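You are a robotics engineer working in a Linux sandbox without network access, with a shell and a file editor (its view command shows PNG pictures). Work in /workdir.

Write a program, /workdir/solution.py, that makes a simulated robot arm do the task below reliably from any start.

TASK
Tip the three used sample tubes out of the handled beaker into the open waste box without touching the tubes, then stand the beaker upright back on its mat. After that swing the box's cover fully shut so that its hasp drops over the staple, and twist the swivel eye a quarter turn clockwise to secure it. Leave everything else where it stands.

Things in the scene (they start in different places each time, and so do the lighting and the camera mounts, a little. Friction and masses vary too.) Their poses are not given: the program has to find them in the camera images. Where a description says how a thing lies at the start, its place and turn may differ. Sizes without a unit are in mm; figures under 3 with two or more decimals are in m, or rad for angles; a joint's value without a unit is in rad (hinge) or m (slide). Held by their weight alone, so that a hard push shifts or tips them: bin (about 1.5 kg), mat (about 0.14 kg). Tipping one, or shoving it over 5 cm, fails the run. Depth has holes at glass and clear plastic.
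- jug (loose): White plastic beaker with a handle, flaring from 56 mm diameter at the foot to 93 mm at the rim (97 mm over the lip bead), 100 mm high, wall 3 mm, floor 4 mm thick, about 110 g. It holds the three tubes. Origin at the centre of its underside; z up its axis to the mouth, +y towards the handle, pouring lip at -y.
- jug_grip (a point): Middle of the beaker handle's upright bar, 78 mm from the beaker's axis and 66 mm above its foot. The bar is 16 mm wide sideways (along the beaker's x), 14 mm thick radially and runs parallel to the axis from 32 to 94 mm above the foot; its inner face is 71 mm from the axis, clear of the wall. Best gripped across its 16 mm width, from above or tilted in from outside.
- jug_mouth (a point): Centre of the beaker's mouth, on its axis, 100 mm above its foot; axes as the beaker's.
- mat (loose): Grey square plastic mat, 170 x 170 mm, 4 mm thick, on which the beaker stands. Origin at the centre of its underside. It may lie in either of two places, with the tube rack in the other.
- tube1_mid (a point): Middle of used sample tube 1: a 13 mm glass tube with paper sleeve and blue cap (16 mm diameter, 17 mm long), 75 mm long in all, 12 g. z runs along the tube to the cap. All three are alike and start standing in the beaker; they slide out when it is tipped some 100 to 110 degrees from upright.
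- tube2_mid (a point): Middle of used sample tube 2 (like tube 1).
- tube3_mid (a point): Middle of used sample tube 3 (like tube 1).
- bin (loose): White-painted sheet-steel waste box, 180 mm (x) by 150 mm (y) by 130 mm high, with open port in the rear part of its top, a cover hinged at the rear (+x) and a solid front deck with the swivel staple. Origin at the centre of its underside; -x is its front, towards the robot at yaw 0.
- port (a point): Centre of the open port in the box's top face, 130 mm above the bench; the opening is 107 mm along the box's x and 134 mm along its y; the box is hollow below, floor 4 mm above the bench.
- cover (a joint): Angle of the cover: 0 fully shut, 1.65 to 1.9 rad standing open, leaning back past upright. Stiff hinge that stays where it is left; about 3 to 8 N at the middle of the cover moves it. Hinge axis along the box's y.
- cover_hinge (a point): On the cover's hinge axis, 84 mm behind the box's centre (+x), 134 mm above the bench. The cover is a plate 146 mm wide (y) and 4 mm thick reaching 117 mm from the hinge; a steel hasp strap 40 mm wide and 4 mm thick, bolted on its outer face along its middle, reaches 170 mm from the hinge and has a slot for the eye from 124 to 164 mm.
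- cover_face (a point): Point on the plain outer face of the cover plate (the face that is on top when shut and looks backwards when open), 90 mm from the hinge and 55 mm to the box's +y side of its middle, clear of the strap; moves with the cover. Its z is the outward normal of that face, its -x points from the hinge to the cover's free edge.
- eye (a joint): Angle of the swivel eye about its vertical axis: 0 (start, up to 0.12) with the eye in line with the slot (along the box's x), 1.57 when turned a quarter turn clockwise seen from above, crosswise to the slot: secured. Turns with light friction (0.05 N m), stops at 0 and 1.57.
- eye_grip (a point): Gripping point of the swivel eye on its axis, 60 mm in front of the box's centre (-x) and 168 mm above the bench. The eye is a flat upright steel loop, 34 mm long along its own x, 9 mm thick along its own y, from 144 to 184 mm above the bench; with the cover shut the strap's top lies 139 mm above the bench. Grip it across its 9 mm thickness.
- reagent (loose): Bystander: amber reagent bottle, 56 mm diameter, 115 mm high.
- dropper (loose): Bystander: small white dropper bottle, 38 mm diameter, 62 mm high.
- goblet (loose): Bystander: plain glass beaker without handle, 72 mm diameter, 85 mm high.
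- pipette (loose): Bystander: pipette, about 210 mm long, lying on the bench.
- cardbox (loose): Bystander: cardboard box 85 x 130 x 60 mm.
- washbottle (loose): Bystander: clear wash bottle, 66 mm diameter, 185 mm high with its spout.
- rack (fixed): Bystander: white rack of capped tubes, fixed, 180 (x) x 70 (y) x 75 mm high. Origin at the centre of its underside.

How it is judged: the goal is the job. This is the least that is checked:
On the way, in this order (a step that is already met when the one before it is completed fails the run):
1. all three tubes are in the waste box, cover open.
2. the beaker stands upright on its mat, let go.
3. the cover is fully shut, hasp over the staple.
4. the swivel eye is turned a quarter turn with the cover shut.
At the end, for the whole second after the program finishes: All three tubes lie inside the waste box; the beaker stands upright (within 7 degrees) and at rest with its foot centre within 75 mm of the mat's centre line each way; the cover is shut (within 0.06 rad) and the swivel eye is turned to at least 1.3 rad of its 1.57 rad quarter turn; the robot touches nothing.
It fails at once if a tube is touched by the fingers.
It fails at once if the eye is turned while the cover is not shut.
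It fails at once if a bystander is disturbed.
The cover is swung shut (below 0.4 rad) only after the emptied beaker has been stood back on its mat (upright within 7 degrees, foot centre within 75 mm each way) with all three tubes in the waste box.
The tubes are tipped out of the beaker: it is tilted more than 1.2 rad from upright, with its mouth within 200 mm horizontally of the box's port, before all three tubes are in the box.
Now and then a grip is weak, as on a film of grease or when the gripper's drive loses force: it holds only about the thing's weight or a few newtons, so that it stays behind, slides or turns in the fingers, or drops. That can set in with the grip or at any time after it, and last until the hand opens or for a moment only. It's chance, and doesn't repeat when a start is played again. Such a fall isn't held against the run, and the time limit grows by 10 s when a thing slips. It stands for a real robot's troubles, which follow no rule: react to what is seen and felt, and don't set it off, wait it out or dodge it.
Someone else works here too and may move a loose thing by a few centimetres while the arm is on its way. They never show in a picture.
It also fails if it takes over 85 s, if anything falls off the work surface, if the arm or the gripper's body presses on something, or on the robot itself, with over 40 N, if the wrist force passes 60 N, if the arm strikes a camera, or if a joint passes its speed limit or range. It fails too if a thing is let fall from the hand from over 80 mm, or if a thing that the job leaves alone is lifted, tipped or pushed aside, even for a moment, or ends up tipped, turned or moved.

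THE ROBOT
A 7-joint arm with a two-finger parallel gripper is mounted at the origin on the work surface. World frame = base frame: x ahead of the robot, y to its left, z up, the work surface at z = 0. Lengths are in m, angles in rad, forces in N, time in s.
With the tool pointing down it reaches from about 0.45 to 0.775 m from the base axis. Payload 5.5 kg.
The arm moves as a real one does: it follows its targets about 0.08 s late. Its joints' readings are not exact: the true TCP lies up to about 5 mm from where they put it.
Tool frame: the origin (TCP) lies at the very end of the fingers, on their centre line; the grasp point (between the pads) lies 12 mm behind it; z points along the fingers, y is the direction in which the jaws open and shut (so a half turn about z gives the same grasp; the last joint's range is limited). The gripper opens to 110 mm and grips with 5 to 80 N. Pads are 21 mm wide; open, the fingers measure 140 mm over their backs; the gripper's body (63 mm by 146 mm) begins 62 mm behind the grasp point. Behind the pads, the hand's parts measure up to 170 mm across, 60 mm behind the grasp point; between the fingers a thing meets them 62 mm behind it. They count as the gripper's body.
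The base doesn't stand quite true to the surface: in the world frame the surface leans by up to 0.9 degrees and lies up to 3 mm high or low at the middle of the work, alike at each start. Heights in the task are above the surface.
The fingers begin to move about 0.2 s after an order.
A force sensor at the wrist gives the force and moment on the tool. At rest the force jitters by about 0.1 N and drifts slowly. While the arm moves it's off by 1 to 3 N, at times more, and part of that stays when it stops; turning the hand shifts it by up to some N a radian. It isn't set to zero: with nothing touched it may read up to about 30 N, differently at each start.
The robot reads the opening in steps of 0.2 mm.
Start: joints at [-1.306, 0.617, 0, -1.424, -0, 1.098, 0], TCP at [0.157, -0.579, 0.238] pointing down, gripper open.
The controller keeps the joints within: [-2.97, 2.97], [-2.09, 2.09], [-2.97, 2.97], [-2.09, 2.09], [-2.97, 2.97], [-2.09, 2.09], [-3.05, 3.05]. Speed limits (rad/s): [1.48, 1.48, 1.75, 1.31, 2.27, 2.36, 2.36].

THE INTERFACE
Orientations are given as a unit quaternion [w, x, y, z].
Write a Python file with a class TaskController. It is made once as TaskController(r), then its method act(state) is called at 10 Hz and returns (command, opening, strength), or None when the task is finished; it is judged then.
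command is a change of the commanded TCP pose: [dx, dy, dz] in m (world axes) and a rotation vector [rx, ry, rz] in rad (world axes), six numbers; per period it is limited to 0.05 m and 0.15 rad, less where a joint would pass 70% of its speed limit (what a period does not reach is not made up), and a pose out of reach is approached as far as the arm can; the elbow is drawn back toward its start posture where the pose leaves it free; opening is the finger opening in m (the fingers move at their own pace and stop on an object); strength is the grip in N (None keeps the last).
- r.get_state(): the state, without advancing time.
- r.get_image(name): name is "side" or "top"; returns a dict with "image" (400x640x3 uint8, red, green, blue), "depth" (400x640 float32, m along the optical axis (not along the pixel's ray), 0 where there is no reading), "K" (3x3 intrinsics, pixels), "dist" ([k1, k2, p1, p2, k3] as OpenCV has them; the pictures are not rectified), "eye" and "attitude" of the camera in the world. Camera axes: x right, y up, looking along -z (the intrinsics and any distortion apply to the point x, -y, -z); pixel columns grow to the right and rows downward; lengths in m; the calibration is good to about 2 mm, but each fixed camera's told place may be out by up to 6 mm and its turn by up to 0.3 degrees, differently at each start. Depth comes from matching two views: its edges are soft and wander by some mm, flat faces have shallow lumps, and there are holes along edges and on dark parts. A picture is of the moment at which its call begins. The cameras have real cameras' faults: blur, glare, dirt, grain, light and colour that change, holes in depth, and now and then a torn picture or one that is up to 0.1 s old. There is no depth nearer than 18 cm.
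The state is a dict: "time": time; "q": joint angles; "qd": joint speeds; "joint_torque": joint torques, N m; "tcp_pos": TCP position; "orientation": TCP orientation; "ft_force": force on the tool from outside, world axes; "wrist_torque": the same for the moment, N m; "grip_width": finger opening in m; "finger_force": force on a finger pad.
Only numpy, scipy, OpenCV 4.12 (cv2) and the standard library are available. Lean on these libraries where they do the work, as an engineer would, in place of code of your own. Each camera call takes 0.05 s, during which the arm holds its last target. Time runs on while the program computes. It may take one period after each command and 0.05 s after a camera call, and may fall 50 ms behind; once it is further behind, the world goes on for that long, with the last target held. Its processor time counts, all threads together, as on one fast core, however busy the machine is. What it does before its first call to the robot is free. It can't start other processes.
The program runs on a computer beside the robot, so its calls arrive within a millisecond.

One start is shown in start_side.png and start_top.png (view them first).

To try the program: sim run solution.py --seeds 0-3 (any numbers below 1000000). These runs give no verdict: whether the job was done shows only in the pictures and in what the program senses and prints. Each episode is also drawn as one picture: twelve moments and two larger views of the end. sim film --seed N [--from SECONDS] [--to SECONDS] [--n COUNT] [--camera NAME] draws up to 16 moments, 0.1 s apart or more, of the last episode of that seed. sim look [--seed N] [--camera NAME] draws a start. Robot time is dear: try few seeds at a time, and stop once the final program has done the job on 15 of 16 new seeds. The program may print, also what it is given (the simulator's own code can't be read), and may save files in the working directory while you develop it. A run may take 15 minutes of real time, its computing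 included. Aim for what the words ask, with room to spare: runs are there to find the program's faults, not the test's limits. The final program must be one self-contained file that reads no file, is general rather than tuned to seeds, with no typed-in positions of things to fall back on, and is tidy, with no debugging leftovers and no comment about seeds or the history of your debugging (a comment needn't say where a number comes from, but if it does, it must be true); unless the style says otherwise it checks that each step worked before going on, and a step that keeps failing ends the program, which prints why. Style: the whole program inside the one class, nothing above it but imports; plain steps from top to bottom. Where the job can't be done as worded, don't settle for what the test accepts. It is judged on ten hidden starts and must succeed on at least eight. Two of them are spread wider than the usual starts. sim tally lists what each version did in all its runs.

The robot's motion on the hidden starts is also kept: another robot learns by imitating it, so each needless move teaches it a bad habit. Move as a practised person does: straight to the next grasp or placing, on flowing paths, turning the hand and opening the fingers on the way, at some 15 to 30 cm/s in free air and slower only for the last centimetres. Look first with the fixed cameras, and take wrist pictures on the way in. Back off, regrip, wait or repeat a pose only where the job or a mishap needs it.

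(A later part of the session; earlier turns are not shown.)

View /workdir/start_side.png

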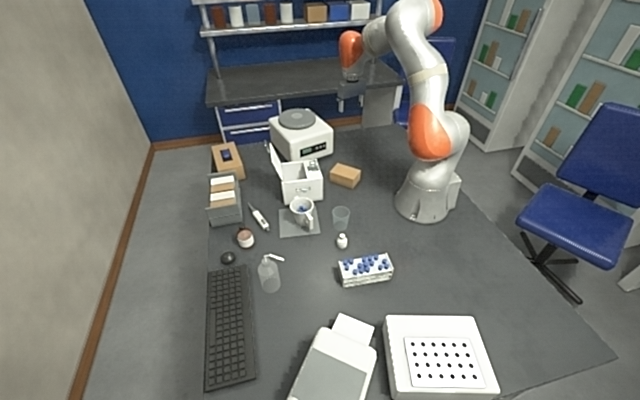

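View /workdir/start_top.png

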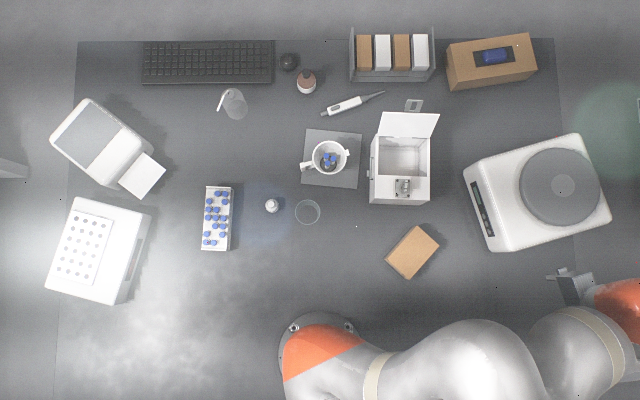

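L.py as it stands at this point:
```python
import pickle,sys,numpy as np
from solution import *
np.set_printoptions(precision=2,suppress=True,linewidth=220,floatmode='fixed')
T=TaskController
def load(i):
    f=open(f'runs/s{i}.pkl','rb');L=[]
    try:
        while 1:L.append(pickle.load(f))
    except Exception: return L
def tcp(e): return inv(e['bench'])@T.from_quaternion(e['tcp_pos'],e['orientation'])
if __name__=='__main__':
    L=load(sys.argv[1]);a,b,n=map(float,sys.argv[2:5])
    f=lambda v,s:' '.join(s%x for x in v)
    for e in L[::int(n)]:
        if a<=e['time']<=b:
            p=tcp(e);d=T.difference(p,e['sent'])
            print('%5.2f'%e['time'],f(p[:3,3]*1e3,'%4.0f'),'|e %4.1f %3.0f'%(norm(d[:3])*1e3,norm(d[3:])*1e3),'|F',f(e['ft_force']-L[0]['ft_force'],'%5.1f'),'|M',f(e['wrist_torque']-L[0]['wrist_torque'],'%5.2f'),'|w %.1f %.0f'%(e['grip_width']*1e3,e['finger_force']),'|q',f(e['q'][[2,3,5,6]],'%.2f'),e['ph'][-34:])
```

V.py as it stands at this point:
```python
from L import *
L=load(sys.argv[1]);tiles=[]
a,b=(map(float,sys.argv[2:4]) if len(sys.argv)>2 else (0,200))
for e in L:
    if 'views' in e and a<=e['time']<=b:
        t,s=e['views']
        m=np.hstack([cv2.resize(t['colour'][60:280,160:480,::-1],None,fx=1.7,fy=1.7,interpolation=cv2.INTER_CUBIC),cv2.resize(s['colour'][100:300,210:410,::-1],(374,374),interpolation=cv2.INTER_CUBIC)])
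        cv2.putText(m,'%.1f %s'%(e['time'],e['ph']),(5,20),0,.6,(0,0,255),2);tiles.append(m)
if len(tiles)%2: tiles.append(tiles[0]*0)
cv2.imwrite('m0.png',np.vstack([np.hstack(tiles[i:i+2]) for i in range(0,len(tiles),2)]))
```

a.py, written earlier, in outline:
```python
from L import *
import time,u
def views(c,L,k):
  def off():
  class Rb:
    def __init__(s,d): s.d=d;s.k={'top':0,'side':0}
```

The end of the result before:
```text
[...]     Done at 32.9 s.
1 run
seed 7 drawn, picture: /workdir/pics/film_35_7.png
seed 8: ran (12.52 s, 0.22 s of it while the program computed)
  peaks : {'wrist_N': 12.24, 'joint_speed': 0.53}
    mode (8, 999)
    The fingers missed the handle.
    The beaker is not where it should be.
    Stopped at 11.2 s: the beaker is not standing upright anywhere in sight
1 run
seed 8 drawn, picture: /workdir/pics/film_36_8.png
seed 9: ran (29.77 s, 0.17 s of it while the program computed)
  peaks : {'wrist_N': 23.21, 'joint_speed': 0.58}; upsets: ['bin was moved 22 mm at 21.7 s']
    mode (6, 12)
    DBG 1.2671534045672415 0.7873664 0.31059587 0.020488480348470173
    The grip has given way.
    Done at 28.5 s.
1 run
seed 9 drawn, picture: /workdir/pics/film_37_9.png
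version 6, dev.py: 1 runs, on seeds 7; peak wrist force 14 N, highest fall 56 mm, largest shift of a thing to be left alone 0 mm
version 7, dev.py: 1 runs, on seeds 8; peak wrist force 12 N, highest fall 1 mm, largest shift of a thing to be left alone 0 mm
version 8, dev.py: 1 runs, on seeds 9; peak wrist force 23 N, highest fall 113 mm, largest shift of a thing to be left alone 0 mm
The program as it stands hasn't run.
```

```bash
cd /workdir; python3 L.py 8 4.2 8 1; python3 L.py 9 6.5 29 2; python3 V.py 8; mv m0.png m1.png; python3 V.py 9 7 24
```

View /workdir/m1.png

View /workdir/m0.png

```text
 4.22  588  191  176 |e 33.3   1 |F  -0.8   1.9   0.0 |M  0.10 -0.02 -0.01 |w 50.0 0 |q 0.15 -1.39 1.02 1.98 empty_beaker/take_beaker/look
 4.37  588  192  154 |e 22.9  30 |F  -0.7   1.6   1.7 |M  0.04 -0.01 -0.00 |w 50.0 0 |q 0.14 -1.40 0.98 1.98 empty_beaker/take_beaker/move
 4.52  589  191  139 |e 14.9  78 |F  -1.0   0.5   1.4 |M  0.03  0.02 -0.00 |w 50.0 0 |q 0.13 -1.41 0.96 1.99 empty_beaker/take_beaker/move
 4.62  592  191  130 |e 11.9 130 |F  -0.4   0.7   0.1 |M  0.05  0.02  0.00 |w 50.0 0 |q 0.11 -1.39 0.96 2.02 empty_beaker/take_beaker/move
 4.72  598  189  126 |e 15.1 178 |F  -1.8   0.6  -1.5 |M  0.09  0.02 -0.02 |w 50.0 0 |q 0.07 -1.35 0.99 2.08 empty_beaker/take_beaker/move
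 4.82  606  188  126 |e 14.3 171 |F  -0.6   1.9  -0.0 |M  0.14 -0.01 -0.01 |w 50.0 0 |q 0.03 -1.30 1.04 2.17 empty_beaker/take_beaker/move
 4.92  614  186  126 |e 10.9 127 |F  -0.6   2.7   0.6 |M  0.22 -0.08 -0.03 |w 50.0 0 |q -0.01 -1.23 1.10 2.26 er/take_beaker/lift_by_handle/move
 5.02  621  185  125 |e 10.2  77 |F  -0.7   1.3   0.8 |M  0.28 -0.11 -0.02 |w 50.0 0 |q -0.03 -1.18 1.15 2.33 er/take_beaker/lift_by_handle/move
 5.12  625  184  121 |e 13.4  29 |F  -0.8   2.5   0.6 |M  0.30 -0.13 -0.03 |w 50.0 0 |q -0.05 -1.14 1.18 2.37 er/take_beaker/lift_by_handle/move
 5.22  627  184  114 |e 18.4   6 |F  -0.1   2.1   1.0 |M  0.30 -0.11 -0.03 |w 50.0 0 |q -0.06 -1.12 1.18 2.39 er/take_beaker/lift_by_handle/move
 5.32  627  183  105 |e 20.6   1 |F  -1.5   2.2   1.1 |M  0.32 -0.11 -0.03 |w 50.0 0 |q -0.06 -1.12 1.17 2.40 er/take_beaker/lift_by_handle/move
 5.42  627  183   93 |e 17.9   1 |F  -0.9   2.5   1.7 |M  0.47 -0.05 -0.07 |w 50.0 1 |q -0.06 -1.12 1.16 2.40 /take_beaker/lift_by_handle/settle
 5.52  627  183   82 |e 12.8   1 |F  -0.7   2.0   0.3 |M  0.40 -0.06 -0.07 |w 50.0 1 |q -0.06 -1.12 1.14 2.40 /take_beaker/lift_by_handle/settle
 5.62  627  183   74 |e  7.6   1 |F  -1.0   2.1   0.2 |M  0.40 -0.09 -0.06 |w 50.0 0 |q -0.06 -1.12 1.13 2.40 /take_beaker/lift_by_handle/settle
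 5.72  627  183   69 |e  2.4   1 |F  -1.0   2.4  -0.5 |M  0.40 -0.10 -0.05 |w 50.0 0 |q -0.06 -1.12 1.12 2.41 r/take_beaker/lift_by_handle/close
 5.82  627  184   67 |e  0.7   1 |F  -0.3   5.0  12.0 |M  0.49  0.39 -0.15 |w 50.0 75 |q -0.06 -1.12 1.12 2.41 r/take_beaker/lift_by_handle/close
 5.92  627  184   67 |e  0.7   1 |F  -0.5   4.7  12.3 |M  0.47  0.39 -0.14 |w 50.0 75 |q -0.06 -1.12 1.12 2.41 r/take_beaker/lift_by_handle/close
 6.02  627  184   67 |e  0.5   1 |F  -0.3   3.2   5.0 |M  0.42 -0.04 -0.05 |w 24.0 75 |q -0.06 -1.12 1.12 2.41 r/take_beaker/lift_by_handle/close
 6.12  627  183   66 |e  0.1   0 |F  -0.8   1.8   0.4 |M  0.36 -0.10 -0.03 |w 3.0 0 |q -0.06 -1.12 1.12 2.41 r/take_beaker/lift_by_handle/close
 6.22  627  183   66 |e  0.2   0 |F  -0.8   1.9   0.2 |M  0.37 -0.09 -0.03 |w 0.5 0 |q -0.06 -1.12 1.12 2.40 r/take_beaker/lift_by_handle/close
 6.32  627  183   66 |e  0.1   0 |F  -0.6   1.9   0.2 |M  0.37 -0.11 -0.02 |w 0.5 0 |q -0.06 -1.12 1.12 2.40 take_beaker/lift_by_handle/release
 6.42  627  183   66 |e  0.1   0 |F  -0.7   1.9   0.2 |M  0.39 -0.11 -0.03 |w 0.5 0 |q -0.07 -1.12 1.12 2.40 take_beaker/lift_by_handle/release
 6.52  627  183   66 |e  0.1   0 |F  -0.6   1.8   0.2 |M  0.38 -0.11 -0.02 |w 0.5 0 |q -0.07 -1.12 1.12 2.40 take_beaker/lift_by_handle/release
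 6.62  627  183   66 |e  0.1   0 |F  -0.7   2.0   0.2 |M  0.37 -0.11 -0.02 |w 26.4 0 |q -0.07 -1.12 1.12 2.40 take_beaker/lift_by_handle/release
 6.72  627  183   66 |e  3.5   0 |F  -0.5   1.9   0.2 |M  0.39 -0.14 -0.01 |w 47.0 0 |q -0.07 -1.12 1.12 2.40 er/take_beaker/lift_by_handle/move
 6.82  627  183   67 |e  9.4   0 |F  -0.7   1.9  -0.5 |M  0.41 -0.14 -0.01 |w 49.7 0 |q -0.07 -1.12 1.12 2.40 er/take_beaker/lift_by_handle/move
 6.92  627  183   72 |e 15.5   0 |F  -0.9   2.2  -0.1 |M  0.33 -0.11 -0.04 |w 50.0 0 |q -0.07 -1.12 1.13 2.40 er/take_beaker/lift_by_handle/move
 7.02  627  183   80 |e 21.5   0 |F  -0.7   2.5  -0.4 |M  0.32 -0.10 -0.04 |w 50.0 0 |q -0.07 -1.12 1.14 2.40 er/take_beaker/lift_by_handle/move
 7.12  627  183   91 |e 24.1   0 |F  -0.8   3.0  -0.3 |M  0.32 -0.11 -0.03 |w 50.0 0 |q -0.07 -1.12 1.15 2.40 er/take_beaker/lift_by_handle/move
 7.22  627  183  105 |e 20.7   0 |F  -2.4   2.3   0.1 |M  0.32 -0.09 -0.03 |w 50.0 0 |q -0.07 -1.12 1.17 2.40 /take_beaker/lift_by_handle/settle
 7.32  627  183  118 |e 14.8   0 |F   0.1   1.7  -0.3 |M  0.30 -0.11 -0.02 |w 50.0 0 |q -0.07 -1.12 1.19 2.39 /take_beaker/lift_by_handle/settle
 7.42  627  183  127 |e  8.8   0 |F  -1.6   2.0   0.5 |M  0.31 -0.10 -0.03 |w 50.0 0 |q -0.07 -1.12 1.21 2.39 /take_beaker/lift_by_handle/settle
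 7.52  627  183  133 |e  2.8   0 |F  -0.5   2.1   1.6 |M  0.32 -0.09 -0.04 |w 50.0 0 |q -0.07 -1.11 1.22 2.39 empty_beaker/take_beaker/look
 7.67  627  183  136 |e  6.9   0 |F  -0.9   2.2   0.6 |M  0.31 -0.09 -0.03 |w 50.0 0 |q -0.07 -1.11 1.22 2.39 search_beaker/move
 7.82  627  183  138 |e 18.5   1 |F  -0.8   2.3   0.1 |M  0.32 -0.09 -0.02 |w 50.0 0 |q -0.07 -1.11 1.23 2.39 search_beaker/move
 7.92  627  183  147 |e 30.3   1 |F  -0.9   1.3  -1.3 |M  0.33 -0.10 -0.02 |w 50.0 0 |q -0.07 -1.11 1.24 2.39 search_beaker/move
 6.67  502  245  115 |e 33.8   0 |F  -0.4   1.3  -2.9 |M  1.42  0.23  0.03 |w 15.7 75 |q -0.15 -1.34 1.32 2.40 empty_beaker/pour/move
 6.88  502  245  157 |e 51.3   0 |F  -0.2   0.3  -3.0 |M  1.40  0.21  0.05 |w 15.7 75 |q -0.17 -1.34 1.37 2.35 empty_beaker/pour/move
 7.08  502  245  216 |e 44.1   9 |F   0.4   0.1  -2.7 |M  1.36  0.21  0.04 |w 15.7 75 |q -0.19 -1.33 1.45 2.29 empty_beaker/pour/move
 7.28  500  238  263 |e 27.1  42 |F   0.1   0.3  -0.8 |M  1.28  0.15  0.06 |w 16.0 75 |q -0.20 -1.34 1.49 2.24 empty_beaker/pour/move
 7.47  495  211  279 |e 35.7  71 |F  -1.3   1.3  -0.5 |M  1.22  0.15  0.06 |w 16.0 75 |q -0.21 -1.42 1.44 2.22 empty_beaker/pour/move
 7.67  488  170  275 |e 41.4  83 |F  -0.7   0.1  -1.2 |M  1.08  0.16  0.03 |w 15.5 75 |q -0.22 -1.56 1.31 2.20 empty_beaker/pour/move
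 7.88  479  122  271 |e 45.9  92 |F   0.1   1.4  -3.1 |M  0.92  0.15  0.02 |w 15.5 75 |q -0.24 -1.70 1.18 2.14 empty_beaker/pour/move
 8.07  469   71  265 |e 47.1  94 |F   1.3   0.5  -1.0 |M  0.73  0.15  0.03 |w 15.5 75 |q -0.25 -1.82 1.05 2.04 empty_beaker/pour/move
 8.28  458   18  260 |e 46.6  93 |F   0.8  -1.4  -1.8 |M  0.55  0.14  0.01 |w 15.5 75 |q -0.26 -1.91 0.93 1.88 empty_beaker/pour/move
 8.47  449  -34  255 |e 40.9  81 |F  -0.7  -0.2  -1.1 |M  0.33  0.15  0.02 |w 15.5 75 |q -0.28 -1.97 0.85 1.66 empty_beaker/pour/move
 8.72  440  -79  250 |e 19.6  39 |F  -0.2   1.7  -1.2 |M  0.31  0.14  0.04 |w 15.5 75 |q -0.28 -1.99 0.81 1.43 mpty_beaker/pour/check_hold/settle
 8.97  437  -98  249 |e  2.8   6 |F  -0.2  -1.2  -2.5 |M  0.05  0.17  0.01 |w 15.5 75 |q -0.27 -1.99 0.81 1.32 mpty_beaker/pour/check_hold/settle
 9.22  436 -101  248 |e  5.2   1 |F  -0.4  -0.4  -1.4 |M  0.11  0.16  0.01 |w 15.5 75 |q -0.26 -1.99 0.81 1.31 empty_beaker/right_beaker/move
 9.47  436 -101  257 |e 18.2  11 |F  -0.3  -1.1  -2.7 |M  0.11  0.17  0.02 |w 15.5 75 |q -0.26 -1.98 0.83 1.31 empty_beaker/right_beaker/move
 9.68  437  -93  277 |e 25.0  50 |F  -0.6  -1.2  -1.9 |M  0.10  0.16  0.01 |w 15.5 75 |q -0.25 -1.96 0.88 1.36 empty_beaker/right_beaker/move
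 9.88  442  -65  287 |e 34.9  77 |F   0.2  -2.9   0.4 |M  0.19  0.15  0.02 |w 15.5 75 |q -0.21 -1.95 0.91 1.51 empty_beaker/right_beaker/move
10.07  448  -26  285 |e 35.2  78 |F  -1.2  -0.4  -1.0 |M  0.40  0.17  0.02 |w 15.5 75 |q -0.17 -1.94 0.93 1.71 empty_beaker/right_beaker/move
10.28  454   14  283 |e 35.3  79 |F  -0.1  -1.0  -1.2 |M  0.55  0.20  0.02 |w 15.5 75 |q -0.14 -1.92 0.98 1.88 empty_beaker/right_beaker/move
10.47  460   54  280 |e 35.4  79 |F  -0.5  -0.2  -2.0 |M  0.69  0.20  0.01 |w 15.5 75 |q -0.11 -1.87 1.05 2.03 empty_beaker/right_beaker/move
10.68  466   94  278 |e 35.4  79 |F  -0.7  -1.1  -2.9 |M  0.82  0.23  0.02 |w 15.5 75 |q -0.09 -1.80 1.13 2.13 empty_beaker/right_beaker/move
10.88  472  134  275 |e 35.4  79 |F   1.3  -0.9  -0.1 |M  0.94  0.26  0.02 |w 15.5 75 |q -0.09 -1.72 1.22 2.20 empty_beaker/right_beaker/move
11.07  478  174  273 |e 31.2  68 |F  -2.0   1.2  -0.9 |M  1.05  0.28  0.02 |w 15.5 75 |q -0.09 -1.62 1.32 2.24 empty_beaker/right_beaker/move
11.28  483  207  262 |e 28.1  30 |F   0.3   2.0  -0.4 |M  1.16  0.29  0.04 |w 16.0 14 |q -0.10 -1.53 1.38 2.27 empty_beaker/right_beaker/move
11.47  485  219  230 |e 37.7   2 |F   0.1   0.3   0.8 |M  1.21  0.29  0.04 |w 16.0 14 |q -0.12 -1.51 1.36 2.30 empty_beaker/right_beaker/move
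11.68  485  219  189 |e 23.5   0 |F  -1.8  -0.2  -3.1 |M  1.23  0.33  0.01 |w 16.0 14 |q -0.13 -1.52 1.30 2.34 empty_beaker/right_beaker/settle
11.88  485  219  164 |e  4.5   0 |F  -0.7  -0.3  -1.3 |M  1.23  0.34  0.02 |w 16.0 14 |q -0.15 -1.52 1.26 2.36 empty_beaker/right_beaker/settle
12.12  485  219  160 |e  1.9   0 |F  -0.2   0.1  -1.3 |M  1.19  0.30  0.03 |w 16.0 14 |q -0.16 -1.52 1.25 2.36 empty_beaker/right_beaker/move
12.38  486  216  159 |e  8.8   0 |F  -0.3   1.5  -0.8 |M  1.19  0.33  0.03 |w 16.0 14 |q -0.18 -1.53 1.24 2.35 empty_beaker/right_beaker/move
12.57  489  206  157 |e 13.8   0 |F   0.0   0.9  -1.2 |M  1.20  0.32  0.01 |w 16.0 14 |q -0.19 -1.54 1.22 2.34 empty_beaker/right_beaker/move
12.78  494  191  155 |e 13.9   0 |F   0.1  -0.4  -2.0 |M  1.18  0.31  0.02 |w 16.0 14 |q -0.21 -1.57 1.19 2.33 empty_beaker/right_beaker/move
12.97  499  176  152 |e 13.9   0 |F  -0.3   0.5  -0.8 |M  1.17  0.32  0.02 |w 16.0 14 |q -0.23 -1.59 1.16 2.32 empty_beaker/right_beaker/move
13.18  503  161  149 |e 13.9   0 |F  -1.2  -0.6  -1.0 |M  1.19  0.32  0.03 |w 16.0 14 |q -0.25 -1.61 1.13 2.31 empty_beaker/right_beaker/move
13.38  508  146  147 |e 14.0   0 |F  -0.8   0.1  -1.2 |M  1.19  0.30  0.02 |w 16.0 14 |q -0.27 -1.63 1.09 2.30 empty_beaker/right_beaker/move
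13.57  512  131  144 |e  9.1   0 |F  -0.4   0.6  -1.6 |M  1.16  0.30  0.01 |w 16.0 14 |q -0.28 -1.64 1.07 2.29 empty_beaker/right_beaker/move
13.78  515  123  140 |e  5.2   0 |F  -0.3   0.1  -0.9 |M  1.16  0.30  0.02 |w 16.0 14 |q -0.30 -1.65 1.04 2.29 empty_beaker/right_beaker/move
13.97  515  121  134 |e  4.7   0 |F   0.3   0.2  -0.9 |M  1.18  0.32  0.02 |w 16.0 14 |q -0.30 -1.65 1.03 2.29 empty_beaker/right_beaker/move
14.18  515  122  129 |e  5.9   0 |F  -0.3  -0.1  -1.0 |M  1.17  0.30  0.02 |w 16.0 5 |q -0.31 -1.65 1.02 2.29 empty_beaker/right_beaker/move
14.38  513  128  126 |e 12.3   1 |F   0.6  -1.0   3.9 |M  0.26  0.06  0.01 |w 16.0 5 |q -0.31 -1.64 1.03 2.30 empty_beaker/right_beaker/move
14.57  509  142  124 |e 13.9   1 |F   0.3   0.2   8.3 |M -0.12 -0.01  0.00 |w 16.0 5 |q -0.30 -1.63 1.05 2.31 empty_beaker/right_beaker/move
14.78  505  157  120 |e 13.8   0 |F  -0.5   1.2   8.7 |M -0.01  0.03 -0.02 |w 16.0 5 |q -0.30 -1.61 1.06 2.32 empty_beaker/right_beaker/move
14.97  500  171  115 |e 13.7   0 |F  -0.5   2.9   8.1 |M  0.20  0.11 -0.03 |w 16.0 5 |q -0.29 -1.59 1.08 2.33 empty_beaker/right_beaker/move
15.18  496  184  108 |e 13.2   0 |F  -0.1   1.3   4.2 |M  0.63  0.23 -0.03 |w 16.0 5 |q -0.29 -1.57 1.09 2.34 empty_beaker/right_beaker/move
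15.38  492  197  100 |e 12.6   0 |F  -0.7   0.7   0.9 |M  0.81  0.28 -0.03 |w 16.0 5 |q -0.29 -1.55 1.10 2.35 empty_beaker/right_beaker/move
15.57  488  209   92 |e 10.6   0 |F  -0.2   0.5   0.8 |M  0.89  0.25  0.01 |w 16.0 5 |q -0.28 -1.52 1.11 2.36 empty_beaker/right_beaker/settle
15.78  486  217   85 |e  4.5   0 |F  -0.6   0.4   0.6 |M  0.91  0.24  0.02 |w 16.0 5 |q -0.28 -1.51 1.12 2.36 empty_beaker/right_beaker/settle
15.97  485  220   83 |e  0.4   0 |F   0.4  -0.4   2.5 |M  0.21 -0.00  0.05 |w 15.8 40 |q -0.28 -1.50 1.12 2.36 empty_beaker/right_beaker/release
16.18  485  220   83 |e  7.5   0 |F  -0.2   0.4   0.2 |M  1.00  0.25  0.02 |w 39.8 0 |q -0.29 -1.50 1.12 2.36 leave_beaker/move
16.38  485  220   94 |e 33.1   1 |F   0.1   1.6  -1.2 |M  1.06  0.28  0.02 |w 49.9 0 |q -0.29 -1.51 1.13 2.35 leave_beaker/move
16.57  485  221  136 |e 51.5   0 |F   0.6   0.9  -1.3 |M  1.06  0.28  0.02 |w 50.0 0 |q -0.30 -1.52 1.18 2.31 leave_beaker/move
16.82  485  220  195 |e 31.0  19 |F   0.1   0.5  -2.0 |M  1.09  0.29  0.00 |w 50.0 0 |q -0.32 -1.51 1.26 2.25 shut_cover/move
17.07  486  213  227 |e 24.0  88 |F  -0.1   0.6   0.5 |M  1.01  0.26  0.04 |w 50.0 0 |q -0.32 -1.53 1.28 2.19 shut_cover/move
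17.27  490  184  236 |e 39.4 153 |F  -0.5   1.6  -0.3 |M  0.99  0.32  0.02 |w 3.0 0 |q -0.31 -1.63 1.19 2.08 shut_cover/move
17.48  495  138  239 |e 40.6 160 |F   0.2   1.5   0.8 |M  0.82  0.36  0.01 |w 0.5 0 |q -0.29 -1.75 1.04 1.88 shut_cover/move
17.68  501   93  243 |e 34.2 134 |F   0.2  -0.8  -0.2 |M  0.65  0.38 -0.02 |w 0.5 0 |q -0.27 -1.84 0.91 1.62 shut_cover/move
17.88  506   55  246 |e 28.1 110 |F   0.8   0.9  -1.0 |M  0.56  0.39 -0.02 |w 0.5 0 |q -0.24 -1.88 0.83 1.36 shut_cover/move
18.07  510   24  249 |e 25.5 100 |F  -0.1   0.7  -0.4 |M  0.47  0.37 -0.02 |w 0.5 0 |q -0.21 -1.89 0.78 1.10 shut_cover/move
18.27  514   -5  251 |e 24.8  97 |F  -0.2   0.7   0.5 |M  0.40  0.35 -0.02 |w 0.5 0 |q -0.17 -1.89 0.76 0.84 shut_cover/move
18.48  517  -33  253 |e 25.5 100 |F  -0.9   0.5   0.1 |M  0.31  0.33 -0.03 |w 0.5 0 |q -0.13 -1.86 0.77 0.59 shut_cover/move
18.68  521  -62  256 |e 27.8 109 |F  -0.7   1.0  -0.3 |M  0.25  0.29 -0.03 |w 0.5 0 |q -0.09 -1.82 0.81 0.34 shut_cover/move
18.88  525  -94  259 |e 31.9 125 |F  -0.3   3.4   0.1 |M  0.17  0.23 -0.03 |w 0.5 0 |q -0.06 -1.75 0.87 0.08 shut_cover/move
19.07  530 -130  262 |e 29.0 113 |F  -0.7   0.9  -0.5 |M  0.07  0.17 -0.02 |w 0.5 0 |q -0.02 -1.65 0.97 -0.17 shut_cover/look
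19.38  534 -164  264 |e 24.6  43 |F  -1.5   3.2  -0.1 |M  0.12  0.13 -0.02 |w 0.5 0 |q 0.00 -1.55 1.08 -0.36 shut_cover/move
19.57  537 -192  265 |e 29.1   2 |F  -0.9   0.6  -0.4 |M -0.03  0.06 -0.02 |w 0.5 0 |q 0.00 -1.49 1.12 -0.44 shut_cover/move
19.77  541 -226  265 |e 30.9   1 |F  -0.4   2.5   0.7 |M -0.04  0.08 -0.01 |w 0.5 0 |q -0.00 -1.44 1.15 -0.50 shut_cover/move
20.02  545 -261  265 |e 17.5   3 |F  -0.2   2.9  -0.9 |M  0.05  0.08 -0.02 |w 0.5 0 |q -0.01 -1.37 1.17 -0.55 shut_cover/move
20.27  542 -279  265 |e 13.5  12 |F  -0.1   1.1  -0.4 |M -0.08  0.05 -0.02 |w 0.5 0 |q -0.01 -1.35 1.18 -0.59 shut_cover/move
20.48  525 -282  263 |e 20.9  12 |F   1.0   1.0  -0.1 |M -0.04  0.04 -0.03 |w 0.5 0 |q -0.01 -1.40 1.15 -0.62 shut_cover/move
20.68  501 -283  260 |e 20.9   2 |F   2.5   2.0   3.1 |M -0.04 -0.40 -0.02 |w 0.5 1 |q -0.01 -1.48 1.12 -0.65 shut_cover/move
20.88  478 -286  255 |e 20.5   0 |F   0.9   2.4   3.0 |M  0.10 -0.27 -0.04 |w 0.5 1 |q -0.01 -1.55 1.09 -0.68 shut_cover/move
21.07  457 -289  245 |e 20.0   0 |F   0.5   1.9   3.0 |M  0.08 -0.12 -0.03 |w 0.5 1 |q -0.02 -1.61 1.05 -0.70 shut_cover/move
21.27  439 -292  232 |e 19.6   0 |F  -0.3   1.8   2.4 |M  0.04  0.00 -0.02 |w 0.5 1 |q -0.02 -1.67 1.00 -0.73 shut_cover/move
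21.48  423 -294  216 |e 19.2   0 |F  -2.0   1.7   2.2 |M  0.01  0.12 -0.02 |w 0.5 1 |q -0.02 -1.72 0.95 -0.75 shut_cover/move
21.68  411 -295  197 |e 18.7   0 |F  -1.7   1.5   2.5 |M -0.02  0.18 -0.01 |w 0.5 1 |q -0.02 -1.76 0.90 -0.77 shut_cover/move
21.88  404 -296  178 |e 16.1   0 |F  -1.4   2.1   2.1 |M -0.05  0.25 -0.00 |w 0.5 1 |q -0.02 -1.79 0.85 -0.78 shut_cover/move
22.07  400 -297  160 |e 11.2   0 |F  -2.0   1.4   1.7 |M -0.08  0.33 -0.02 |w 0.5 1 |q -0.02 -1.81 0.81 -0.78 shut_cover/settle
22.27  398 -297  148 |e  4.5   0 |F  -2.8   1.3   1.0 |M -0.07  0.31 -0.03 |w 0.5 1 |q -0.02 -1.82 0.78 -0.79 shut_cover/settle
22.48  398 -297  144 |e  0.3   0 |F  -1.7   1.6   0.6 |M -0.06  0.29 -0.02 |w 0.5 1 |q -0.02 -1.82 0.77 -0.79 shut_cover/press
22.68  398 -297  144 |e  0.5   0 |F  -1.7   1.9   0.8 |M  0.01  0.29 -0.02 |w 0.5 1 |q -0.02 -1.82 0.77 -0.78 shut_cover/press
22.88  398 -297  143 |e  0.7   0 |F  -1.7   1.5   0.9 |M -0.02  0.27 -0.03 |w 0.5 1 |q -0.02 -1.82 0.77 -0.78 shut_cover/press
23.07  398 -297  142 |e  0.7   0 |F  -1.9   1.4   1.0 |M -0.06  0.28 -0.01 |w 0.5 1 |q -0.01 -1.82 0.76 -0.78 shut_cover/press
23.27  398 -297  142 |e  0.7   0 |F  -2.0   1.6   0.9 |M -0.07  0.29 -0.02 |w 0.5 1 |q -0.01 -1.82 0.76 -0.78 shut_cover/press
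23.48  398 -297  141 |e  0.7   0 |F  -2.0   1.8   0.9 |M -0.06  0.29 -0.03 |w 0.5 1 |q -0.01 -1.82 0.76 -0.78 shut_cover/press
23.68  398 -297  140 |e  0.7   0 |F  -1.7   1.6   0.9 |M -0.09  0.28 -0.03 |w 0.5 1 |q -0.01 -1.82 0.76 -0.78 shut_cover/press
23.88  398 -297  139 |e  0.7   0 |F  -2.2   1.1   1.0 |M -0.12  0.32 -0.04 |w 0.5 1 |q -0.01 -1.82 0.76 -0.78 shut_cover/press
24.12  398 -297  139 |e  2.3   0 |F  -1.2   1.4  -0.8 |M -0.03  0.08 -0.02 |w 0.5 0 |q -0.01 -1.82 0.76 -0.78 turn_eye/move
24.38  398 -297  142 |e  6.6   0 |F  -0.8   1.3  -0.7 |M -0.05  0.08 -0.02 |w 0.5 0 |q -0.01 -1.82 0.76 -0.78 turn_eye/move
24.57  397 -298  150 |e  9.2   7 |F  -0.0   1.6  -1.0 |M -0.02  0.06 -0.02 |w 42.7 0 |q -0.01 -1.82 0.78 -0.78 turn_eye/move
24.77  389 -300  157 |e 15.3  17 |F  -0.6   2.2   0.0 |M -0.04  0.04 -0.02 |w 45.0 0 |q -0.01 -1.83 0.79 -0.79 turn_eye/move
24.98  371 -305  158 |e 17.2  19 |F  -0.8   2.3   0.3 |M -0.03  0.08 -0.02 |w 45.0 0 |q -0.02 -1.87 0.78 -0.80 turn_eye/move
25.18  352 -310  158 |e 14.7  16 |F  -1.1   2.0   0.6 |M -0.03  0.08 -0.01 |w 45.0 0 |q -0.03 -1.90 0.76 -0.82 turn_eye/settle
25.38  337 -314  158 |e  6.3   7 |F  -1.3   1.6   0.0 |M -0.04  0.11 -0.02 |w 45.0 0 |q -0.03 -1.92 0.75 -0.83 turn_eye/settle
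25.57  331 -316  158 |e  0.3   0 |F  -1.2   1.2  -0.3 |M -0.04  0.10 -0.02 |w 45.0 0 |q -0.04 -1.93 0.75 -0.84 turn_eye/close
25.77  331 -316  158 |e  0.2   0 |F   5.3 -12.1   0.9 |M -2.43 -0.83 -0.06 |w 19.0 30 |q -0.03 -1.93 0.75 -0.84 turn_eye/close
25.98  331 -316  158 |e  0.1  31 |F  -1.2   0.3   5.8 |M -0.47  0.10 -0.05 |w 8.8 30 |q -0.03 -1.93 0.75 -0.84 turn_eye/move
26.18  331 -316  158 |e  0.1 137 |F  -0.2  -1.2   4.7 |M -0.79  0.04  0.05 |w 8.8 30 |q -0.04 -1.93 0.75 -0.79 turn_eye/move
26.38  331 -316  158 |e  0.1 214 |F  -0.3  -1.9   6.2 |M -0.81  0.14  0.06 |w 8.8 30 |q -0.08 -1.93 0.75 -0.64 turn_eye/move
26.57  331 -316  158 |e  0.1 217 |F  -2.2  -2.5   8.8 |M -0.81  0.38  0.06 |w 8.8 30 |q -0.13 -1.93 0.75 -0.42 turn_eye/move
26.77  331 -316  158 |e  0.1 217 |F  -4.1  -2.4  10.7 |M -0.74  0.67  0.07 |w 8.8 30 |q -0.19 -1.93 0.75 -0.20 turn_eye/move
26.98  331 -316  158 |e  0.1 218 |F  -4.8  -1.6  15.0 |M -0.61  0.89  0.06 |w 8.8 30 |q -0.25 -1.93 0.76 0.01 turn_eye/move
27.18  331 -316  158 |e  0.1 187 |F  -5.8  -2.3  16.9 |M -0.42  1.13  0.09 |w 8.8 30 |q -0.29 -1.93 0.76 0.24 turn_eye/settle
27.38  331 -316  158 |e  0.1  81 |F  -6.3  -1.4  19.7 |M -0.28  1.22  0.10 |w 8.8 30 |q -0.32 -1.93 0.76 0.42 turn_eye/settle
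27.57  331 -316  158 |e  0.1   5 |F  -7.3  -0.8  21.1 |M -0.19  1.30  0.10 |w 8.8 30 |q -0.33 -1.93 0.76 0.49 turn_eye/release
27.77  331 -316  158 |e  0.1   1 |F  -7.3  -1.0  21.6 |M -0.23  1.34  0.10 |w 8.8 40 |q -0.33 -1.93 0.76 0.49 turn_eye/release
27.98  331 -315  159 |e 13.7   2 |F  -0.6  -0.8  -1.3 |M  0.00 -0.04  0.01 |w 48.2 0 |q -0.32 -1.93 0.77 0.50 turn_eye/move
28.18  331 -316  177 |e 25.9   1 |F  -0.6  -0.5  -1.0 |M  0.00 -0.04  0.01 |w 50.0 0 |q -0.33 -1.92 0.81 0.52 turn_eye/settle
28.38  331 -316  205 |e 12.7   1 |F   0.1  -0.4   0.5 |M -0.00 -0.03  0.02 |w 50.0 0 |q -0.33 -1.90 0.87 0.54 turn_eye/settle
```

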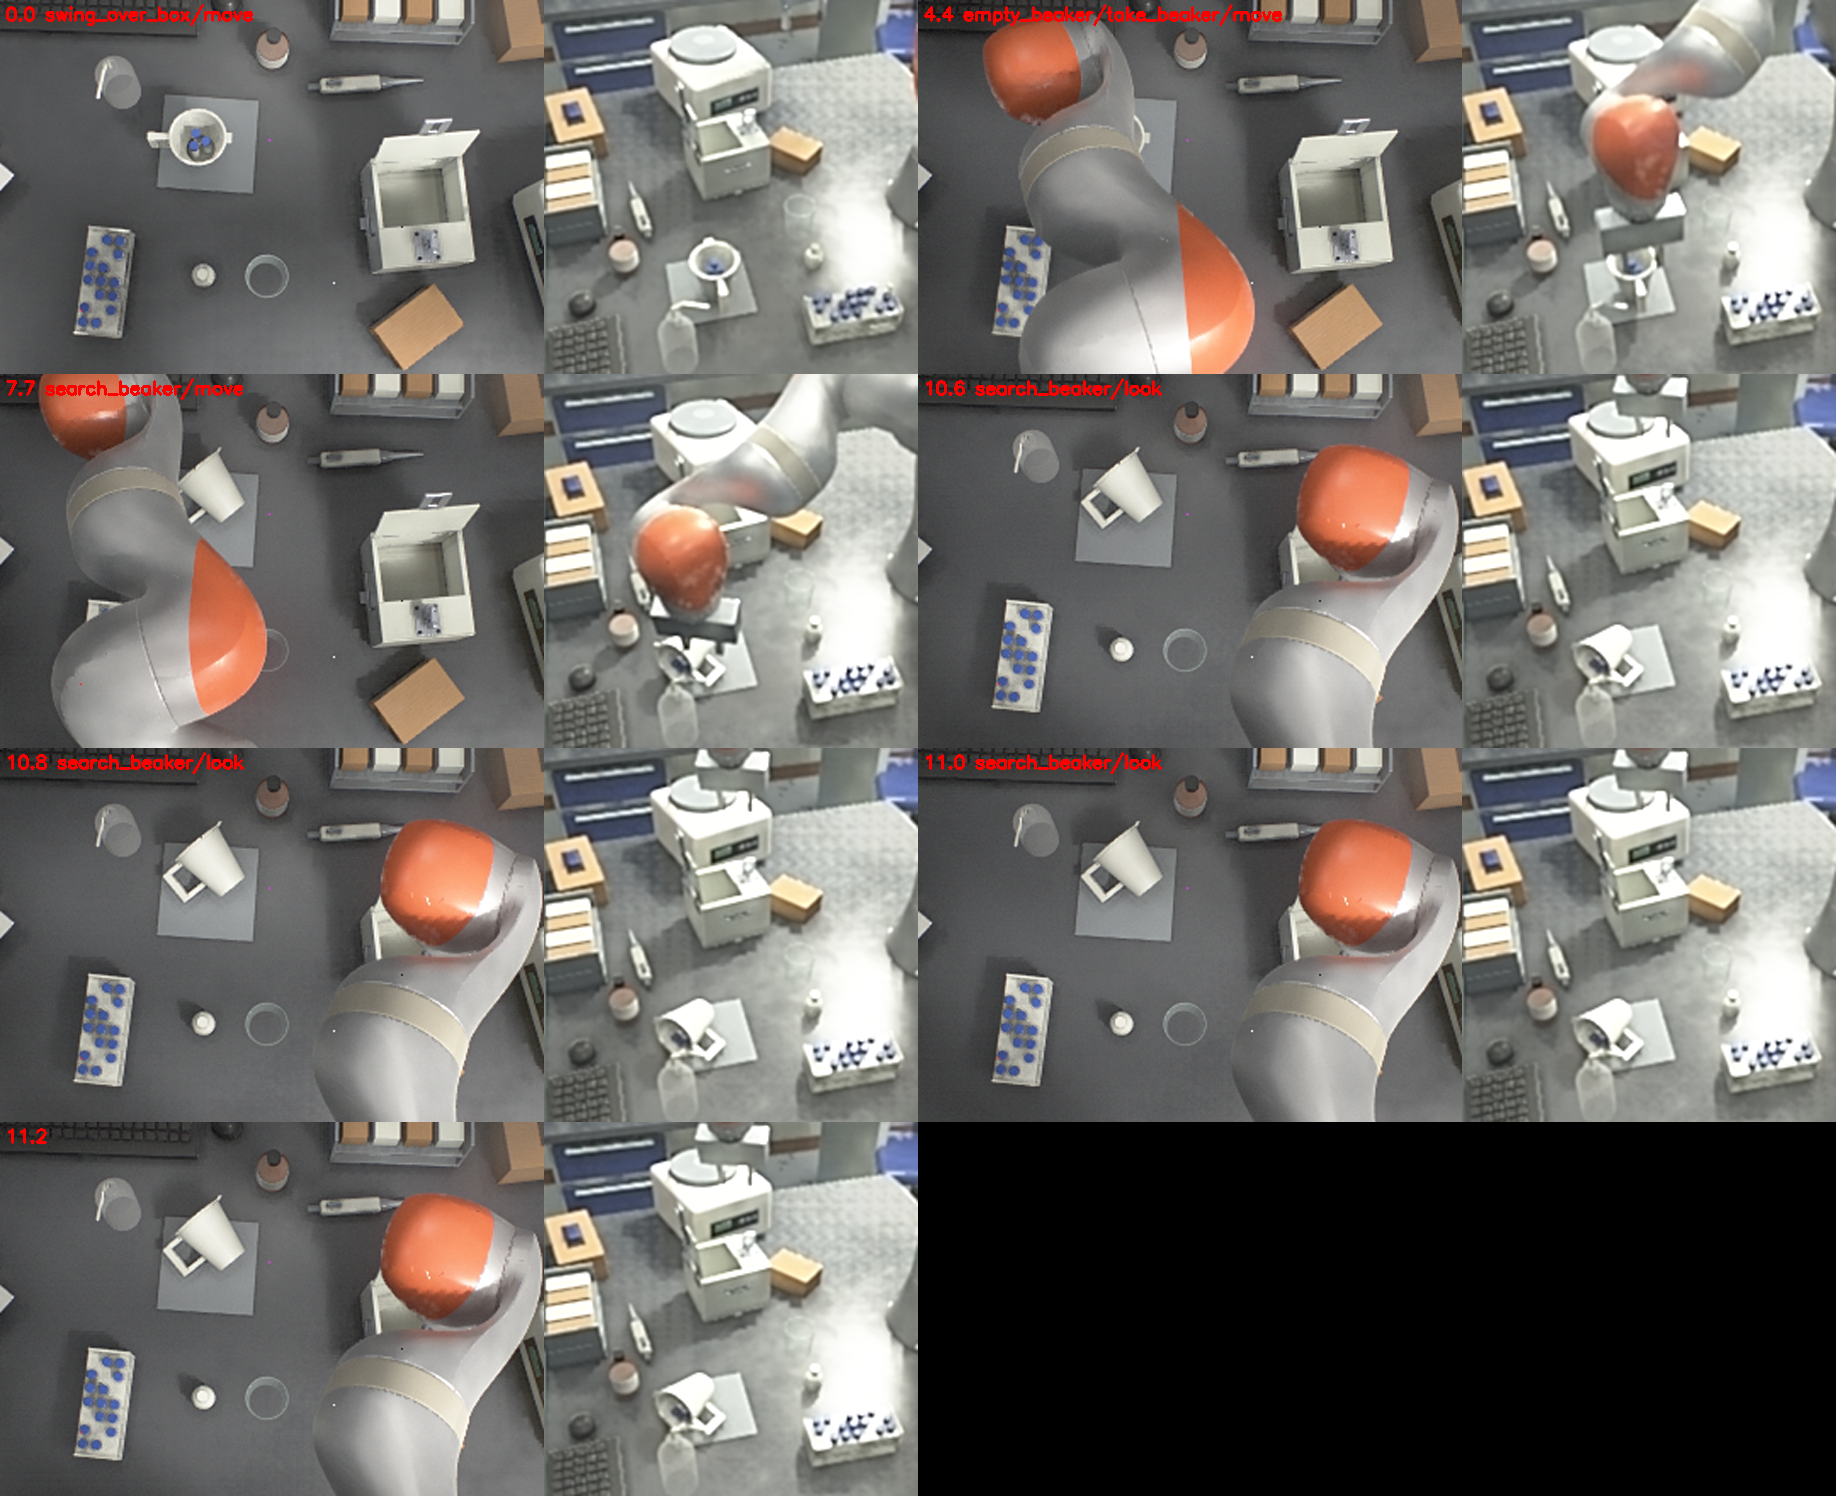

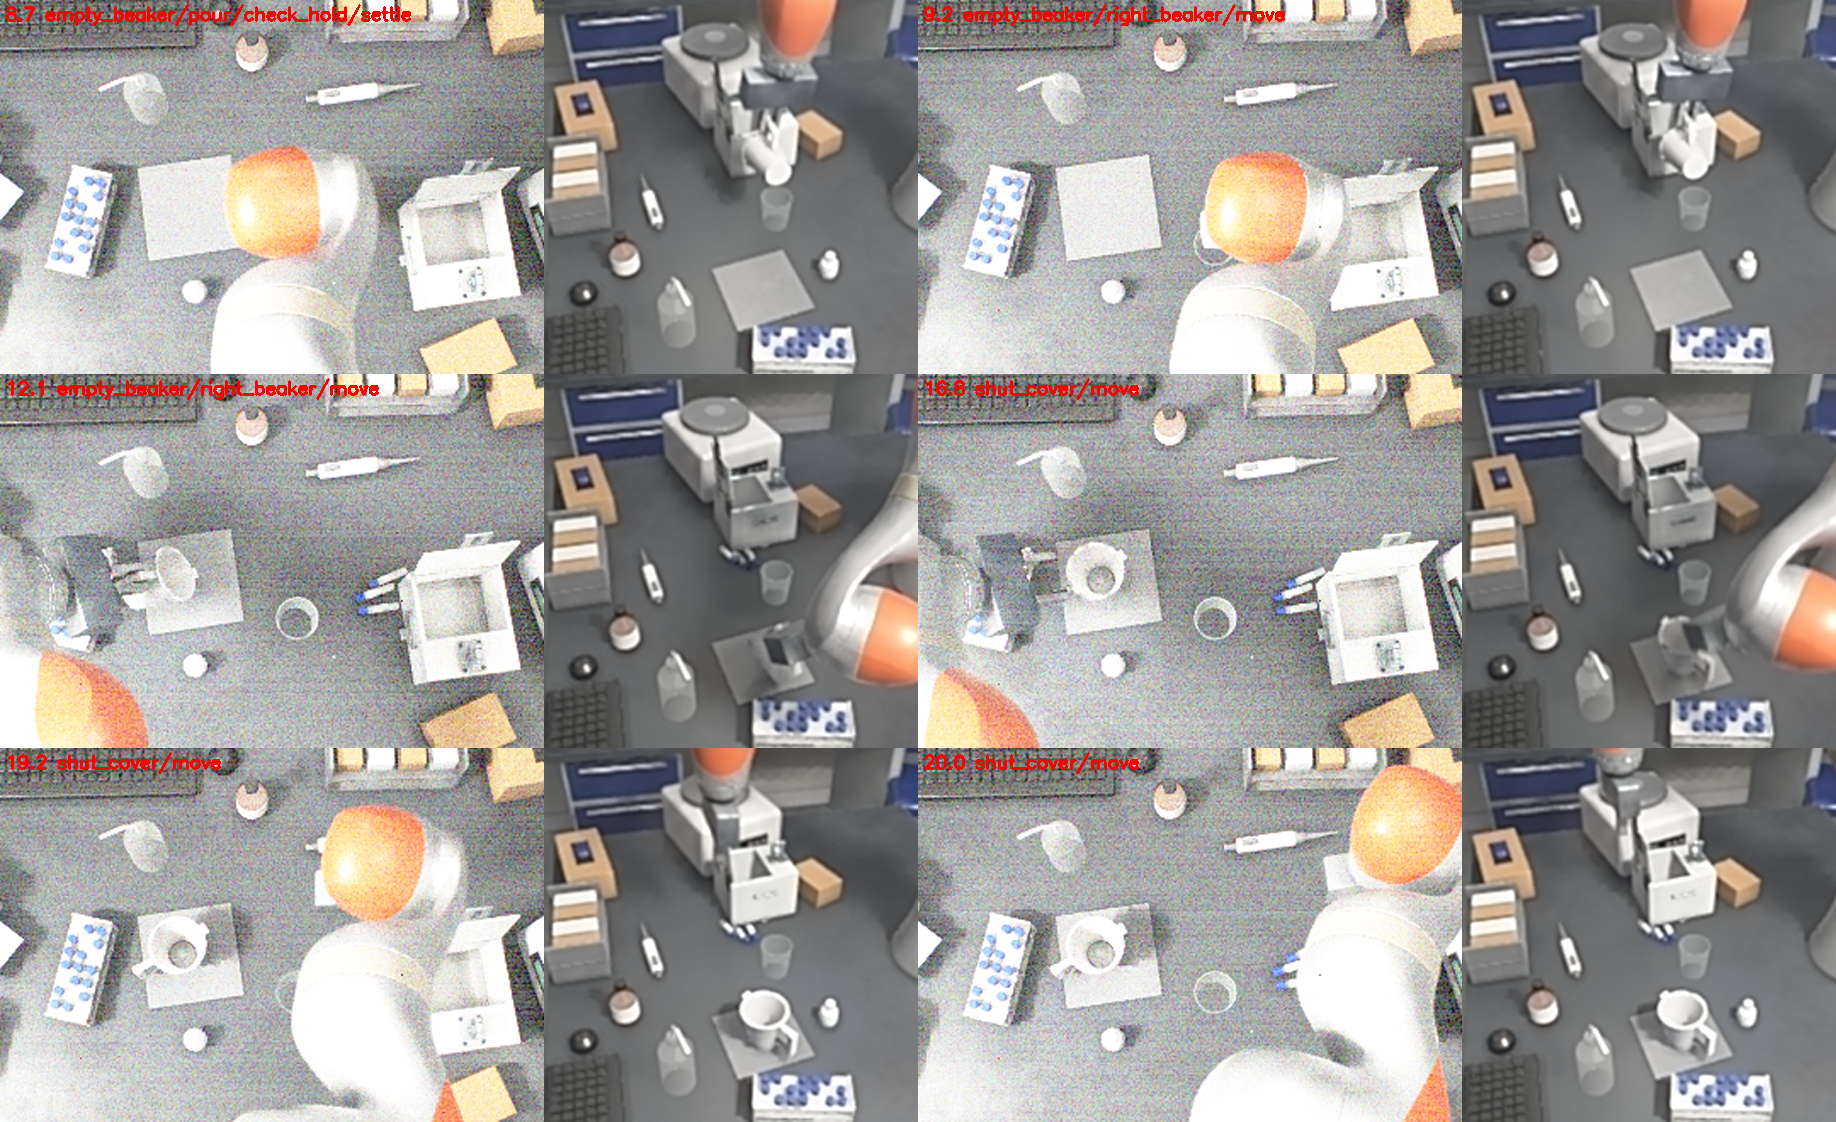

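```bash
cd /workdir; cat > b.py <<'E'
from a import *
L=load(8);c=T(None);k=[k for k,e in enumerate(L) if 'views' in e][1];views(c,L,k);J=L[0]['beaker'];S=c.beaker_surface()
ag=lambda p:sum(c.agreement(v,c.apply(p,S)) for v in c.views)
for d in((0,0),(.025,0),(-.025,0),(0,.025),(0,-.025)):
    X=J@T.pose((*d,0));s,b,bf=c.search([X]*2,S,.05,.2);f=c.fit(c.views,X@T.pose(s[:3,3]),c.beaker_parts(),.007,.3)
    print(d,T.difference(J,X@s)[[0,1,5]]*1e3,b,bf,T.difference(J,f)[[0,1,5]]*1e3,ag(f))
def blue(v):
    r,_,b=cv2.split(cv2.blur(np.float32(v['colour']),(3,3)));x=(b-r)/(b+r+10);return x-cv2.blur(x,(21,21)),x
for i in (0,1,2,3,4,5,6,7,9):
    L=load(i);b0=blue(L[0]['views'][0])[0]
    for e in L:
        if 'views' in e and e['ph'].startswith('shut_cover'):
            v=e['views'][0];b,x=blue(v);o=[]
            near=cv2.dilate(np.uint8((v['depth']>0)&(v['depth']<L[0]['views'][0]['depth']-.05)),np.ones((15,15)))
            for t in(.08,.12):
                m=np.uint8((b>t)&(x>np.median(x)+t)&(cv2.dilate(b0,np.ones((9,9)))<.05)&(near==0));n,_,st,ce=cv2.connectedComponentsWithStats(m)
                p=T.project(v,T.apply(e['box'],[(.028,0,.13)]))[0][0]
                o.append([(int(a[4]),int(norm(q-p))) for a,q in zip(st[1:],ce[1:]) if a[4]>2])
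            print(i,o);break
E
python3 b.py
```

```text
(0, 0) [  3.07   9.98 -40.00] 0.44352442 0.14919192 [   7.65    0.74 -433.33] 0.14119932
(0.025, 0) [2.07 9.99 0.00] 0.44377378 -0.23007596 [   7.76    0.40 -433.33] 0.14985748
(-0.025, 0) [2.07 9.99 0.00] 0.44377366 -0.14957741 [   7.76    0.40 -433.33] 0.14985748
(0, 0.025) [  3.06   8.98 -40.00] 0.43023843 0.02485958 [ -1.73  -1.68 250.00] 0.070834406
(0, -0.025) [  3.06   8.98 -40.00] 0.43023834 -0.059386745 [ -1.73  -1.68 250.00] 0.070834406
0 [[(28, 10), (28, 14)], [(23, 10), (22, 13)]]
1 [[], []]
2 [[(4, 164), (14, 8), (3, 235), (60, 13), (4, 383), (3, 69), (3, 391), (3, 394), (3, 198), (3, 401), (3, 412), (5, 160)], [(9, 7), (50, 13)]]
3 [[], []]
4 [[(25, 8), (50, 16)], [(18, 8), (35, 16)]]
5 [[(29, 9), (13, 13)], [(25, 9), (6, 13)]]
6 [[(5, 221), (4, 215), (9, 247), (7, 221), (5, 216), (4, 281), (5, 172), (5, 263), (4, 239), (5, 262), (6, 209), (17, 240), (3, 229), (9, 218), (4, 246), (6, 155), (6, 197), (3, 249), (3, 219), (12, 247), (3, 221), (7, 182), (4, 207), (4, 101), (4, 308), (6, 290), (5, 165), (5, 78), (3, 325), (24, 10), (7, 20), (4, 142), (3, 141)], [(3, 221), (3, 263), (3, 261), (4, 209), (4, 240), (4, 218), (3, 182), (16, 10), (3, 21)]]
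7 [[(29, 8), (36, 14)], [(25, 8), (25, 14)]]
9 [[(3, 236), (4, 294), (3, 210), (4, 205), (8, 430), (3, 209), (3, 278), (5, 76), (3, 55), (4, 119), (35, 52), (35, 59), (3, 423), (34, 58), (3, 41), (10, 350), (3, 439), (3, 245), (4, 136), (3, 173), (3, 183), (3, 263)], [(24, 53), (25, 59), (26, 58), (6, 350)]]
```

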